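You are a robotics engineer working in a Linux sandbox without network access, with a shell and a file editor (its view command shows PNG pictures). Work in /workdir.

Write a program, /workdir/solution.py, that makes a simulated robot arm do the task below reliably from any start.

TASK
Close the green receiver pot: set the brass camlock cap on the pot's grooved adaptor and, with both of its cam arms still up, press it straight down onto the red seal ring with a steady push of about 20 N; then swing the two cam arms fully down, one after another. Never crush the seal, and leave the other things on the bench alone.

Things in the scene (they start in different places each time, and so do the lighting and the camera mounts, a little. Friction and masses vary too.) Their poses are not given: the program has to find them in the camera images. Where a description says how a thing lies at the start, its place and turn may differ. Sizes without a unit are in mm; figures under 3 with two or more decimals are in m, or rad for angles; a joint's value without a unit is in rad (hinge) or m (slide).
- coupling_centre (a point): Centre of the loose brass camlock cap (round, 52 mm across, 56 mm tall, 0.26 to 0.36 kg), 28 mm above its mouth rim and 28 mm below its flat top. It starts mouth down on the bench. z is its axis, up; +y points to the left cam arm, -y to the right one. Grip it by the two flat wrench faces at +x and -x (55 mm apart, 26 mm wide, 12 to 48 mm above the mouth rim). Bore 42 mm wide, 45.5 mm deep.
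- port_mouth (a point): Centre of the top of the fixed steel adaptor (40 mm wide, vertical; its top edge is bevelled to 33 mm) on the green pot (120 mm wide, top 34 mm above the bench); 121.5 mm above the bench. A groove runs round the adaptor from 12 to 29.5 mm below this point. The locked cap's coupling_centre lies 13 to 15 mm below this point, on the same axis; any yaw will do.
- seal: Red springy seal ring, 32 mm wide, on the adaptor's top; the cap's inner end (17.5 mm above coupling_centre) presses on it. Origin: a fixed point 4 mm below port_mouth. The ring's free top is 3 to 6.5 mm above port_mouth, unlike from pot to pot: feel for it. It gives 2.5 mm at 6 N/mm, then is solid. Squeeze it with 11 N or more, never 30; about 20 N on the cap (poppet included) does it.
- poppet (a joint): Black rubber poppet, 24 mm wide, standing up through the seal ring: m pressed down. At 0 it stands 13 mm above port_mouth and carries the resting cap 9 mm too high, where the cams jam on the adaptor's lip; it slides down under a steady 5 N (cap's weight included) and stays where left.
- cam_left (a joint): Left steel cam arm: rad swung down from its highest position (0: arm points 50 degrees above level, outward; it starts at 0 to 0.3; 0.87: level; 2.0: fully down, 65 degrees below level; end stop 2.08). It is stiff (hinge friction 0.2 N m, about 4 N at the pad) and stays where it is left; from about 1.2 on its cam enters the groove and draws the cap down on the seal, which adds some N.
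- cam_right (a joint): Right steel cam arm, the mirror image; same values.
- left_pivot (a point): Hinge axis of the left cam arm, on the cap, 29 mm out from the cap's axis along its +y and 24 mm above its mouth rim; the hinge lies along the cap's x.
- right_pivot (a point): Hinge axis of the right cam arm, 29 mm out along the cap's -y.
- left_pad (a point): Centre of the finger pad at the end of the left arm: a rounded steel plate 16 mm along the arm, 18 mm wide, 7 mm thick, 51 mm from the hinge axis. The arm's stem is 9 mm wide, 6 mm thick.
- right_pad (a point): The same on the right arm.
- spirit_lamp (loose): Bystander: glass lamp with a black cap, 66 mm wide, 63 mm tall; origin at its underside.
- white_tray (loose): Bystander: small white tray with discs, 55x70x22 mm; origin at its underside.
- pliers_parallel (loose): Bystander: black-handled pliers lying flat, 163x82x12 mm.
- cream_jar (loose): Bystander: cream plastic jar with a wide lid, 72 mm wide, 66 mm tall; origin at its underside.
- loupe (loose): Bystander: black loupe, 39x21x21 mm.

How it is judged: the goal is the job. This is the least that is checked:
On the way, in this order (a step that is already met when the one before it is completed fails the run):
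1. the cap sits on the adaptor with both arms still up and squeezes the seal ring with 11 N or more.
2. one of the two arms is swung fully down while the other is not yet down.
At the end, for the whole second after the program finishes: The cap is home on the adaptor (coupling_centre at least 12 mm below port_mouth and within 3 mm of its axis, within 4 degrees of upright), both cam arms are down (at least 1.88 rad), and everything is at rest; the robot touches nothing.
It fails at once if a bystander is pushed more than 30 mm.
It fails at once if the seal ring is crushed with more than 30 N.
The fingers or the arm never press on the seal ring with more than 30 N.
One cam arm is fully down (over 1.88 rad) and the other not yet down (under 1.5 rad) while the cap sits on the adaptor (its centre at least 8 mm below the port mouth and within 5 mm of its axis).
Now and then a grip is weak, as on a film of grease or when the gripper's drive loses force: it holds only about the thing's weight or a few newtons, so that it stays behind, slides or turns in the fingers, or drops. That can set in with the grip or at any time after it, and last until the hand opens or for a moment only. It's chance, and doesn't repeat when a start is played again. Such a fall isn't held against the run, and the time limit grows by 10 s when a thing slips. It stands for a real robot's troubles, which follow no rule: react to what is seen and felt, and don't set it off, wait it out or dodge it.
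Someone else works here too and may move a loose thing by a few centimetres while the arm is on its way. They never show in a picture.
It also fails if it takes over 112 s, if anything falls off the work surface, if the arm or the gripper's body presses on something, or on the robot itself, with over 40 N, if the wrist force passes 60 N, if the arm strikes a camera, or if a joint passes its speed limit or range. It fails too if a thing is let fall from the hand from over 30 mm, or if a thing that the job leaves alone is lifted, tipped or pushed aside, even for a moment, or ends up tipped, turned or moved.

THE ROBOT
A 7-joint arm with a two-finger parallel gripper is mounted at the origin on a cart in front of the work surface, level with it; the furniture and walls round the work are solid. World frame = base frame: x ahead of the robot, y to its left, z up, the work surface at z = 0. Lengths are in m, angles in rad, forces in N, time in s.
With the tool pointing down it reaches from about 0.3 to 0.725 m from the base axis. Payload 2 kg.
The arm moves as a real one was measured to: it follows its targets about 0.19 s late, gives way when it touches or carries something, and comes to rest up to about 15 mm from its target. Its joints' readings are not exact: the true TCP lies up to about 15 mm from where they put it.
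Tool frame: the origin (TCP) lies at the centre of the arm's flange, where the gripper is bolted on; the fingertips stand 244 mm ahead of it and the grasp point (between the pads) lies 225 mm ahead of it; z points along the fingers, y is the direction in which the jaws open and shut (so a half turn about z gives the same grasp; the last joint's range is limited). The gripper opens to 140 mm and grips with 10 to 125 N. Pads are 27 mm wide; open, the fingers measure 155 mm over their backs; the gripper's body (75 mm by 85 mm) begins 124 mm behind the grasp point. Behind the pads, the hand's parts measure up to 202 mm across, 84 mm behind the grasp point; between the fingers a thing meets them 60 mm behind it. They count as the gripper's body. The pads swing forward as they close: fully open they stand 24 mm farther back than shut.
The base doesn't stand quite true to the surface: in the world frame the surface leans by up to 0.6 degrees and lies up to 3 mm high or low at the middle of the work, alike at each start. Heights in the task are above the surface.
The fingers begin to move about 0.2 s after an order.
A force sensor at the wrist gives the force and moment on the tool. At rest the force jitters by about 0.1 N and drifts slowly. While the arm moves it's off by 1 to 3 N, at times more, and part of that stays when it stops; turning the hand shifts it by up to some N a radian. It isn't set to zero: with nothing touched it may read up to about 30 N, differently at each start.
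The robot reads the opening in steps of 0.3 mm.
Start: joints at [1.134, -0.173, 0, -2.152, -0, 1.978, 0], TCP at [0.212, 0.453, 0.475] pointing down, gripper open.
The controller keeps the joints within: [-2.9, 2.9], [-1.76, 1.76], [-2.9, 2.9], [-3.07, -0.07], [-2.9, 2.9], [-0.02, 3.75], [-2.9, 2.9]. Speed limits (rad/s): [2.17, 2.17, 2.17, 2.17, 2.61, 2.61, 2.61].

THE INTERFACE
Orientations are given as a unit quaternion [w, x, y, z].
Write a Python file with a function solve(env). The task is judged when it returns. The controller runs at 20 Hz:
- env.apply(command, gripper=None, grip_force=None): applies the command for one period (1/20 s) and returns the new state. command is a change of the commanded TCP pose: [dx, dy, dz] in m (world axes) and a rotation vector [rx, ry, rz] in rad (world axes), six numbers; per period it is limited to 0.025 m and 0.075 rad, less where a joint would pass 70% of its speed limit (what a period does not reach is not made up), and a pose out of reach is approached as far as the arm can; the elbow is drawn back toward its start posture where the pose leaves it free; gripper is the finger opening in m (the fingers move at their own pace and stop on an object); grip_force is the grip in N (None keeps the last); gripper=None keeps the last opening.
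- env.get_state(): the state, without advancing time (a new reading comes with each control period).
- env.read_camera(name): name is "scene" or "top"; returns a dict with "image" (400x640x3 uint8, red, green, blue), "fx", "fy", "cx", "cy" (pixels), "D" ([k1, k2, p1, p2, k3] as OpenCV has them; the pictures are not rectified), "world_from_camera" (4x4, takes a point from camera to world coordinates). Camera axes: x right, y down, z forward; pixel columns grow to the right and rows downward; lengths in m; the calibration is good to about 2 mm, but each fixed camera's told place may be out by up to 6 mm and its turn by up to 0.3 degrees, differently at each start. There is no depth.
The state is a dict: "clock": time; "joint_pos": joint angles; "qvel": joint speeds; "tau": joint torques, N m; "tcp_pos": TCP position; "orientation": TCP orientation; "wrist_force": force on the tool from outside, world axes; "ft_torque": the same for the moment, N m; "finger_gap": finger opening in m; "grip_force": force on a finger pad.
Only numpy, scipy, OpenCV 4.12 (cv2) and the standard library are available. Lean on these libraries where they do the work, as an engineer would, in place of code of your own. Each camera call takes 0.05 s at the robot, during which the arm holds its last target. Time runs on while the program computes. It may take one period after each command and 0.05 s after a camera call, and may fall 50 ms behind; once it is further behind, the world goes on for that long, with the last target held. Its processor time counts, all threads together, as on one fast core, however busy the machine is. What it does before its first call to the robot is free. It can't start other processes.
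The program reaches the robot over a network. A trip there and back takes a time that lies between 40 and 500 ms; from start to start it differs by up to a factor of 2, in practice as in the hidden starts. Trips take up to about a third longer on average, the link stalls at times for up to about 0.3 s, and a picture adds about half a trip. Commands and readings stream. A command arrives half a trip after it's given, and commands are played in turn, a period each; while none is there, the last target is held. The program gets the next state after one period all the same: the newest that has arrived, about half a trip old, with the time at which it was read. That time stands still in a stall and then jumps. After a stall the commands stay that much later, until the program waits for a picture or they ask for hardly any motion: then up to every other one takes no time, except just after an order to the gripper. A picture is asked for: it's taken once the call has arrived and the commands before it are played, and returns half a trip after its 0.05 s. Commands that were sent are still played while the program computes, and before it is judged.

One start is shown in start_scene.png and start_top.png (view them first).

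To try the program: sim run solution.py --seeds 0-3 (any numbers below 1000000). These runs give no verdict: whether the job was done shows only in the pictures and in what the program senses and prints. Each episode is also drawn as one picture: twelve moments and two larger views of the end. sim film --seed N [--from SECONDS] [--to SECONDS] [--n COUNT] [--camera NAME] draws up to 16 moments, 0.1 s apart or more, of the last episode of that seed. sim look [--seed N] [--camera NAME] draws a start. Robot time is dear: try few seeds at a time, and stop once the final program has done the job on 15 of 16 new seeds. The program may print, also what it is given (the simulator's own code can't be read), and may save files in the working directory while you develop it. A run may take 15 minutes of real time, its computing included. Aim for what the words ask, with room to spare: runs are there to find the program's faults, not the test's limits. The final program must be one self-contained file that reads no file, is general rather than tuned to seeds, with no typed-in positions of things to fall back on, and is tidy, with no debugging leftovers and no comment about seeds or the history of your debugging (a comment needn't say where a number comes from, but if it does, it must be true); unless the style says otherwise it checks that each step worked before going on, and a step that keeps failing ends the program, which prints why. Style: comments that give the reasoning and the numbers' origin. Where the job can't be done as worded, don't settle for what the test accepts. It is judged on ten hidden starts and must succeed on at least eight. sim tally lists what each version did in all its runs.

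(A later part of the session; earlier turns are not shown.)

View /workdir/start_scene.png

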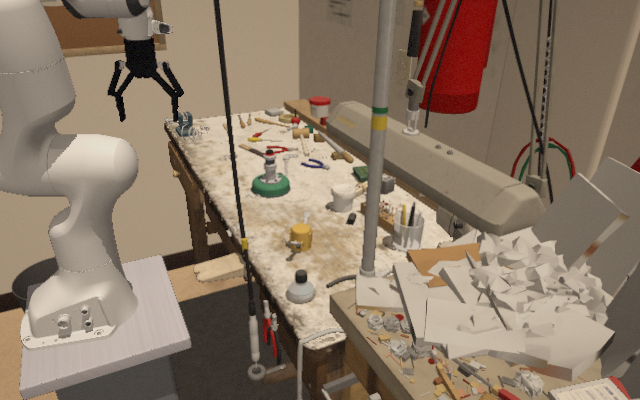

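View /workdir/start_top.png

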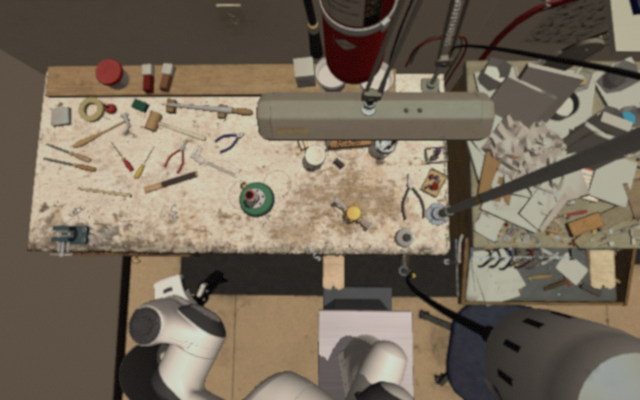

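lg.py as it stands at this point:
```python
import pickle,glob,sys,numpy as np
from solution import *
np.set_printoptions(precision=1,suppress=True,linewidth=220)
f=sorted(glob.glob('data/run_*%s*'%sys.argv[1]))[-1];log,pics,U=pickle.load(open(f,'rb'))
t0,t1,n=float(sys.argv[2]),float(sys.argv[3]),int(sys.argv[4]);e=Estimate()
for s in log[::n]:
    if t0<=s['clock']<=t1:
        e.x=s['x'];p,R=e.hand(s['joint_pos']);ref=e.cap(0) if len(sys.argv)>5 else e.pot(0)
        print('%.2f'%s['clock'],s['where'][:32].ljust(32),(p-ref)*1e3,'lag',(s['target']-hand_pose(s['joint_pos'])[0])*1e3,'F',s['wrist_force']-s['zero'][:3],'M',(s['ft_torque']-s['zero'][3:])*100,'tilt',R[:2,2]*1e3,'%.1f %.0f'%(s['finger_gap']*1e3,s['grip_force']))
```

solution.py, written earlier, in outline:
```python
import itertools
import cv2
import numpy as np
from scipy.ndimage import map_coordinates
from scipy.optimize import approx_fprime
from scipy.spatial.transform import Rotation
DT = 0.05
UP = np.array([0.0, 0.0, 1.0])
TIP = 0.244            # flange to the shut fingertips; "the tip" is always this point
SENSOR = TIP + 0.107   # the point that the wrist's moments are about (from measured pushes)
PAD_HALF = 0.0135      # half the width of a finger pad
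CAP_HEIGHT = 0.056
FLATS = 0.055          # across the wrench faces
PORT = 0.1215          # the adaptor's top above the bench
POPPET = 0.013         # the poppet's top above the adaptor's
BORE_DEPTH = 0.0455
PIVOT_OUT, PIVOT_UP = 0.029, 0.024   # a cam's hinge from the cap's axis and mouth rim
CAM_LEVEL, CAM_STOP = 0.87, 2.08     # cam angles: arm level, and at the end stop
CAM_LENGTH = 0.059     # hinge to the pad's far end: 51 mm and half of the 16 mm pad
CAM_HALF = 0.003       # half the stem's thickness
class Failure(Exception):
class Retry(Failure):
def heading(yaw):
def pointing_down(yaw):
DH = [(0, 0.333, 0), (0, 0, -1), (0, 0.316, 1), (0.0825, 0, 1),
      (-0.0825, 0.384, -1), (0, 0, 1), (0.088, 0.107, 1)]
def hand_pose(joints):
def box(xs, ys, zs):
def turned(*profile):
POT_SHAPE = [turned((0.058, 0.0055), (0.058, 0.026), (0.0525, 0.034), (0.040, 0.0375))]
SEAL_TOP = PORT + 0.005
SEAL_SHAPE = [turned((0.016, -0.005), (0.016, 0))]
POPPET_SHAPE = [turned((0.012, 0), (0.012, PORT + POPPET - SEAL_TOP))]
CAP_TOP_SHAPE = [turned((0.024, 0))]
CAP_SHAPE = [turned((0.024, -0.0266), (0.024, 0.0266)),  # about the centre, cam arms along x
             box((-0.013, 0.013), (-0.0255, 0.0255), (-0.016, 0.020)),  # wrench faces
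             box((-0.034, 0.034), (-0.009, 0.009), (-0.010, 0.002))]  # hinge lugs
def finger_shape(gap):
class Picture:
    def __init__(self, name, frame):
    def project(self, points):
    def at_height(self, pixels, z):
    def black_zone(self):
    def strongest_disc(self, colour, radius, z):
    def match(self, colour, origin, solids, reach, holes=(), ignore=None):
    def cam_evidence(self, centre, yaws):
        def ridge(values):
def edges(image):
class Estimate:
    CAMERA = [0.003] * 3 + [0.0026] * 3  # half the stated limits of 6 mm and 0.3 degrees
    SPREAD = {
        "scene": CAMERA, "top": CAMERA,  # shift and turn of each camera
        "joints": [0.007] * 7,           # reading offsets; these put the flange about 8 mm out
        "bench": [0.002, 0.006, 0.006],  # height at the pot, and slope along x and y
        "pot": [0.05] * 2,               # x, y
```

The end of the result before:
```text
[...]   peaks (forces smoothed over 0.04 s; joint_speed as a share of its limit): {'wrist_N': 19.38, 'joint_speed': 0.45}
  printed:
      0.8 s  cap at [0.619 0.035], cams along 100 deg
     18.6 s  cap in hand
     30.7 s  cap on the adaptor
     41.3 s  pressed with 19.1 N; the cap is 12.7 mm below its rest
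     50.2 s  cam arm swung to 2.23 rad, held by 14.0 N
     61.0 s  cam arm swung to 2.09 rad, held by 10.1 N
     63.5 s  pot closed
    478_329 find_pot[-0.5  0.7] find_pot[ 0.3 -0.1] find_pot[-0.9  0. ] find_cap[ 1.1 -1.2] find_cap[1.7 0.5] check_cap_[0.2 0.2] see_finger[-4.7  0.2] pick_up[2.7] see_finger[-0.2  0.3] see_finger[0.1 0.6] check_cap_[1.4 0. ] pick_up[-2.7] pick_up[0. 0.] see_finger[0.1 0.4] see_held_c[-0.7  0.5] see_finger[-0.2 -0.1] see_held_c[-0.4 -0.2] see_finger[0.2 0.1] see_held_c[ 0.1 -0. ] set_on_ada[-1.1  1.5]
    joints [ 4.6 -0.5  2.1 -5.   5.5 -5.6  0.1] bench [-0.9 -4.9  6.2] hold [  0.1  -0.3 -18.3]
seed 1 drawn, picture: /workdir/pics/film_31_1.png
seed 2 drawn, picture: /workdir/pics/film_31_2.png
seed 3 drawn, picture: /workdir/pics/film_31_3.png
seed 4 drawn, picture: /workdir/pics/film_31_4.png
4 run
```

```bash
cd /workdir; python3 lg.py 533_313 56.5 60 2 | cut -c1-6,40-125; echo;  python3 lg.py 597_259 22 33 6 | cut -c1-175; python3 - <<'E'
from solution import *
import pickle,glob
o=[]
for f in sorted(glob.glob('data/start*'))[:2]:
    d=pickle.load(open(f,'rb'));r=[]
    for n,(x0,y0) in(('scene',(310,85)),('top',(235,45))):
        p=Picture(n,d[n][0]);im=cv2.resize(d[n][0]['image'][y0:y0+150,x0:x0+260,::-1],None,fx=3.6,fy=3.6,interpolation=cv2.INTER_CUBIC)
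        for (x,z),col in(((.70,.20),(0,0,255)),((.69,.24),(255,0,0)),((.71,.17),(0,160,0))):
            P=np.c_[np.full(40,x),np.linspace(-.3,.33,40),np.full(40,z)]
            for u in (p.project(P)-[x0,y0]+.5)*3.6: cv2.circle(im,tuple(u.astype(int)),1,col,-1)
        r.append(im)
    o.append(np.hstack(r))
cv2.imwrite('/tmp/z.png',np.vstack(o))
E
```

View /tmp/z.png

View /workdir/pics/film_31_3.png

```text
56.58 [ 4.3 74.8 95.9] lag [  0.3   0.5 -22.8] F [-1.1 -1.6  6.3] M [-50.7  49.6  -2.8] tilt
56.67 [ 4.8 74.4 94.5] lag [ -0.6  -0.7 -22.9] F [-1.1 -1.   6.3] M [-43.4  51.4  -2. ] tilt
56.76 [ 5.  74.1 93.1] lag [ -1.3  -1.9 -22.8] F [-1.  -0.6  7. ] M [-36.4  50.1  -2.7] tilt
56.87 [ 5.  73.5 91.5] lag [ -1.9  -3.  -22.3] F [-1.2 -0.2  7.9] M [-29.9  50.4  -2. ] tilt
56.96 [ 5.  73.  90.1] lag [ -2.3  -4.1 -21.9] F [-1.7 -0.7  7.5] M [-26.5  50.9  -1.7] tilt
57.07 [ 5.  72.3 88.4] lag [ -2.9  -5.  -21.2] F [-1.1 -0.4  7.7] M [-23.9  50.4  -1.5] tilt
57.17 [ 5.1 71.5 86.8] lag [ -3.5  -5.8 -20.6] F [-1.5  0.1  7.5] M [-19.1  50.9  -1.8] tilt
57.27 [ 5.2 70.7 85.3] lag [ -4.1  -6.6 -20.1] F [-1.3  0.6  7.3] M [-16.7  50.9  -1.4] tilt
57.37 [ 5.3 69.9 83.9] lag [ -4.7  -7.4 -19.8] F [-0.8  0.7  8. ] M [-9.  51.7 -3. ] tilt [1
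57.48 [ 5.4 69.  82.5] lag [ -5.4  -8.1 -19.4] F [-1.6  0.3  9.1] M [-10.   50.1  -0.9] tilt
57.57 [ 5.5 68.4 81.3] lag [ -6.1  -8.8 -19.2] F [-1.1  0.8  8.4] M [ 1.3 50.7 -1.9] tilt [1
57.66 [ 5.6 67.9 80.1] lag [ -6.7  -9.9 -18.9] F [-1.   0.6  8.3] M [13.9 46.6 -1.4] tilt [1
57.77 [ 5.7 67.6 78.5] lag [ -7.4 -11.1 -18.3] F [-0.6  1.5  7.9] M [27.1 39.4 -2.2] tilt [1
57.87 [ 5.7 67.1 76.9] lag [ -8.1 -12.3 -17.8] F [-0.6  1.4  7.7] M [37.5 34.2 -0.6] tilt [2
57.98 [ 5.7 66.5 75.4] lag [ -8.7 -13.4 -17.2] F [-1.1  2.1  7.9] M [44.6 28.9 -1. ] tilt [2
58.07 [ 5.7 65.9 74.3] lag [ -9.2 -14.7 -17. ] F [-1.   2.   7.5] M [54.5 22.5 -0.4] tilt [2
58.17 [ 5.7 65.1 73.2] lag [ -9.8 -15.8 -16.8] F [-0.6  1.9  7.4] M [58.9 18.9 -0.2] tilt [2
58.27 [ 5.6 64.3 72.2] lag [-10.3 -16.9 -16.6] F [-0.4  2.9  6.7] M [71.1 12.1  1. ] tilt [2
58.37 [ 5.5 63.4 71.3] lag [-10.8 -18.  -16.6] F [-0.1  2.8  7.3] M [74.9  5.5  0.5] tilt [2
58.47 [ 5.4 62.3 70.3] lag [-11.2 -19.  -16.5] F [-0.6  2.3  7.3] M [82.3  4.1  0.4] tilt [2
58.57 [ 5.3 61.2 69.5] lag [-11.6 -19.9 -16.5] F [0.3 2.6 7.1] M [89.5  0.   0.3] tilt [30.3
58.67 [ 5.1 59.9 68.5] lag [-12.  -20.7 -16.4] F [0.5 2.8 7.1] M [102.1  -6.9   0.8] tilt [3
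58.77 [ 4.9 58.8 67.6] lag [-12.4 -21.7 -16.3] F [0.9 3.4 6.4] M [109.3 -10.8   1. ] tilt [3
58.87 [ 4.9 58.4 67.3] lag [-12.8 -23.3 -16.8] F [0.6 4.4 6.9] M [139.7  -8.2   0.7] tilt [3
58.97 [ 4.9 58.3 67.3] lag [-13.3 -25.2 -17.6] F [0.6 5.  7.4] M [157.6 -10.7   2.1] tilt [3
59.07 [ 4.8 58.2 67.3] lag [-13.8 -27.  -18.3] F [0.4 5.1 7.2] M [179.4 -14.8   2.9] tilt [3
59.17 [ 4.8 58.2 67.4] lag [-14.2 -28.8 -19.1] F [0.9 6.  7.7] M [200.3 -15.9   3.9] tilt [4
59.27 [ 4.8 58.1 67.4] lag [-14.7 -30.4 -19.8] F [0.3 6.8 8.2] M [222.4 -17.4   3.8] tilt [4
59.37 [ 4.7 58.  67.4] lag [-14.2 -28.9 -18.9] F [0.3 6.9 8.5] M [242.5 -18.9   5.9] tilt [4
59.47 [ 4.7 57.9 67.4] lag [-12.8 -24.8 -16.6] F [1.1 7.5 8.4] M [260.8 -20.5   7.2] tilt [4
59.57 [ 4.7 57.8 67.4] lag [-10.8 -18.7 -12.9] F [1.2 8.2 8.8] M [280.7 -24.1   7.5] tilt [4
59.67 [ 4.6 57.8 67.5] lag [ -8.4 -11.4  -8.6] F [1.2 9.  8.6] M [295.5 -27.2   7.7] tilt [4
59.77 [ 4.6 57.8 67.5] lag [-5.8 -3.9 -4.2] F [1.2 8.5 7.8] M [289.1 -34.3   8. ] tilt [49.9
59.87 [ 4.6 57.9 67.6] lag [-3.6  2.8 -0.2] F [1.8 8.1 6.7] M [269.3 -44.3   7.3] tilt [50. 
59.97 [ 4.7 58.3 67.9] lag [-2.   7.6  2.6] F [1.1 5.5 4.7] M [189.5 -21.    5.2] tilt [50.4

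22.21 move<set_on_adaptor<run          [ -91.6 -165.3   50. ] lag [-2.6  2.8 95.2] F [-0.4 -0.1 -4.4] M [-5.6  8.5  0.4] tilt [7.2 3.7] 53.1 82
22.51 move<set_on_adaptor<run          [ -88.7 -164.6  110. ] lag [-5.3  2.  61.7] F [-1.5  0.6 -1.2] M [-5.4  4.8  0. ] tilt [8.  5.7] 53.1 82
22.81 move<set_on_adaptor<run          [ -88.7 -164.3  158.6] lag [ 7.6 24.3 17.2] F [-0.7 -0.  -1.6] M [-4.   9.8  0.2] tilt [17.4  8.7] 53.1 82
23.11 move<set_on_adaptor<run          [ -87.6 -157.6  166.1] lag [37.9 72.8 19.9] F [-1.8 -0.6 -3.4] M [-21.4  20.4  -0.9] tilt [21.5  8.8] 53.1 82
23.41 move<set_on_adaptor<run          [ -68.  -114.5  177.7] lag [51.4 87.6 19.1] F [ 0.2 -1.2 -3. ] M [-15.   16.4  -1.6] tilt [27.6 11.4] 53.1 82
23.70 move<set_on_adaptor<run          [-37.3 -51.2 189.5] lag [37.6 53.6 12.8] F [-0.7 -0.3 -2.3] M [-3.6  7.5  0. ] tilt [24.8 23.6] 53.1 82
24.01 move<set_on_adaptor<run          [-10.6  -3.5 195.2] lag [11.2  6.6 -2.6] F [ 0.4  1.5 -2.6] M [ 2.5 -1.9 -0.8] tilt [16.8 31.9] 53.1 82
24.31 move<set_on_adaptor<run          [ -1.6   5.9 191.4] lag [  2.   -2.4 -20. ] F [-0.5  0.2 -3.1] M [-11.1  -2.2  -1. ] tilt [11.5 32.1] 53.1 82
24.61 wait<rest<see_held_cap           [ -4.6   4.1 175.9] lag [ 5.  -0.6 -8.2] F [-0.3  0.3 -1.9] M [-11.5  -1.2  -1.8] tilt [-10.1  23.8] 53.1 82
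24.91 wait<rest<see_held_cap           [ -4.8   3.9 162.6] lag [ 5.2 -0.4  5.2] F [-0.4  0.2 -3.3] M [-9.  -5.8 -1.1] tilt [-17.1  19.5] 53.1 82
25.60 steer<descend<let_down           [ -5.7   4.3 162.5] lag [ 5.5 -0.4  3.8] F [-0.2 -0.1  0.1] M [ 1.7  0.4 -0.2] tilt [-14.1  20.4] 53.1 82
25.90 steer<descend<let_down           [ -5.4   4.  162.5] lag [ 7.  -1.6  0.5] F [-0.  -0.3  0.4] M [1.6 1.2 0.4] tilt [-13.4  20. ] 53.1 82
26.20 steer<descend<let_down           [ -4.    2.8 161.6] lag [ 7.2 -1.5 -1.9] F [0.  0.1 0.2] M [ 2.6  1.2 -0.6] tilt [-10.6  18.9] 53.1 82
26.49 steer<descend<let_down           [ -2.6   1.9 158. ] lag [ 6.9 -1.4 -1.6] F [-0.  -0.2  0.2] M [1.1 1.7 0.2] tilt [-9.4 17.3] 53.1 82
26.80 steer<descend<let_down           [ -1.3   1.4 154.5] lag [ 6.4 -1.5 -1.4] F [ 0.4 -0.4  0.1] M [2.4 1.3 0. ] tilt [-8.4 15.8] 53.1 82
27.09 steer<descend<let_down           [ -0.6   1.  151.3] lag [ 6.  -1.6 -1.5] F [-0.  -0.4  0.1] M [ 2.5  1.6 -0.7] tilt [-7.3 14.2] 53.1 82
27.40 steer<descend<let_down           [ -0.1   0.6 147.9] lag [ 5.6 -1.5 -1.4] F [ 0.1 -0.3 -0.1] M [2.7 2.7 0.8] tilt [-5.9 11.6] 53.1 82
27.69 steer<descend<let_down           [  0.2   0.2 144.7] lag [ 5.4 -1.4 -1.5] F [-0.1 -1.   0. ] M [ 4.1  4.1 -0.9] tilt [-4.7  9.4] 53.1 82
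28.00 steer<descend<let_down           [  0.2  -0.1 141.3] lag [ 5.3 -1.2 -1.4] F [ 0.1 -0.9 -0.1] M [ 4.9  3.8 -0.6] tilt [-3.7  7.3] 53.1 82
28.30 steer<descend<let_down           [  0.2  -0.3 138. ] lag [ 5.3 -1.1 -1.4] F [-0.3 -0.5  0.1] M [ 5.2  2.9 -0.3] tilt [-2.9  5.8] 53.1 82
28.60 steer<descend<let_down           [  0.2  -0.4 134.7] lag [ 5.3 -1.  -1.4] F [ 0.3 -0.4 -0. ] M [5.8 4.4 0.6] tilt [-2.2  4.5] 53.1 82
28.90 steer<descend<let_down           [  0.2  -0.5 131.4] lag [ 5.3 -1.  -1.5] F [0.3 0.  0.2] M [6.6 3.9 1.2] tilt [-1.7  3.5] 53.1 82
29.20 steer<descend<let_down           [  0.2  -0.5 128.2] lag [ 5.3 -0.9 -1.5] F [-0.3 -0.3 -0.2] M [6.9 4.5 0.1] tilt [-1.3  2.7] 53.1 82
29.50 steer<descend<let_down           [  0.2  -1.9 125.7] lag [ 5.4  0.6 -2.3] F [-0.4 -0.7  1. ] M [-14.7  13.3   0.8] tilt [-1.3  0.1] 53.1 82
29.78 steer<let_down<set_on_adaptor    [ -0.2  -2.1 122.4] lag [ 5.8  1.1 -2.6] F [ 0.1 -0.4  0.1] M [-8.  10.3  0.5] tilt [-1.6 -0.7] 53.1 82
30.10 steer<let_down<set_on_adaptor    [ -0.3  -2.  118. ] lag [ 5.9  1.  -2. ] F [-0.1 -0.9  0.7] M [-12.   10.8   0.2] tilt [-2.2 -1.5] 53.1 82
30.39 steer<let_down<set_on_adaptor    [ -0.3  -2.  114.5] lag [ 5.8  0.8 -2.4] F [-0.2 -1.3  0.2] M [-9.6 11.8 -0.1] tilt [-1.9 -1.8] 53.1 82
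30.68 steer<let_down<set_on_adaptor    [ -0.2  -2.  110.7] lag [ 5.7  0.6 -2.5] F [-0.1 -0.7  0.2] M [-7.5 11.1  0.9] tilt [-1.5 -1.9] 53.1 82
31.00 steer<let_down<set_on_adaptor    [ -0.1  -2.  106.6] lag [ 5.6  0.5 -2.3] F [ 0.1 -0.4  0.5] M [-1.7 10.1 -0.2] tilt [-1.  -1.9] 53.1 82
31.29 steer<let_down<set_on_adaptor    [ -0.1  -2.  102.8] lag [ 5.6  0.5 -2.4] F [-0.  -0.4  0.3] M [ 0.1 10.5  0.3] tilt [-0.7 -2. ] 53.1 82
31.60 steer<let_down<set_on_adaptor    [-0.1 -2.  98.8] lag [ 5.6  0.4 -2.3] F [-0.3 -0.6  0.7] M [ 1.8 11.1  0.7] tilt [-0.6 -2.1] 53.1 82
31.90 steer<let_down<set_on_adaptor    [-0.1 -2.  97. ] lag [ 5.5  0.3 -4.4] F [-1.4 -1.   3.1] M [-13.2  46.8   0.7] tilt [-0.4 -2.3] 53.1 82
32.20 steer<let_down<set_on_adaptor    [-0.1 -2.  96.9] lag [ 5.1  0.  -8. ] F [-1.9 -1.2  5.2] M [-17.2  61.    0.4] tilt [-0.3 -2.5] 53.1 82
32.49 steer<let_down<set_on_adaptor    [-0.  -2.  95.5] lag [ 4.5 -0.4 -9.4] F [-1.5 -1.5  5.4] M [-12.4  56.2   1.2] tilt [ 1.5 -1.8] 53.1 82
32.80 wait<rest<see_held_cap           [ 0.  -1.9 93.5] lag [ 4.4 -0.4 -7.4] F [-1.7 -0.9  6.1] M [-7.8 49.   1.2] tilt [ 4.1 -0.8] 53.1 82
```

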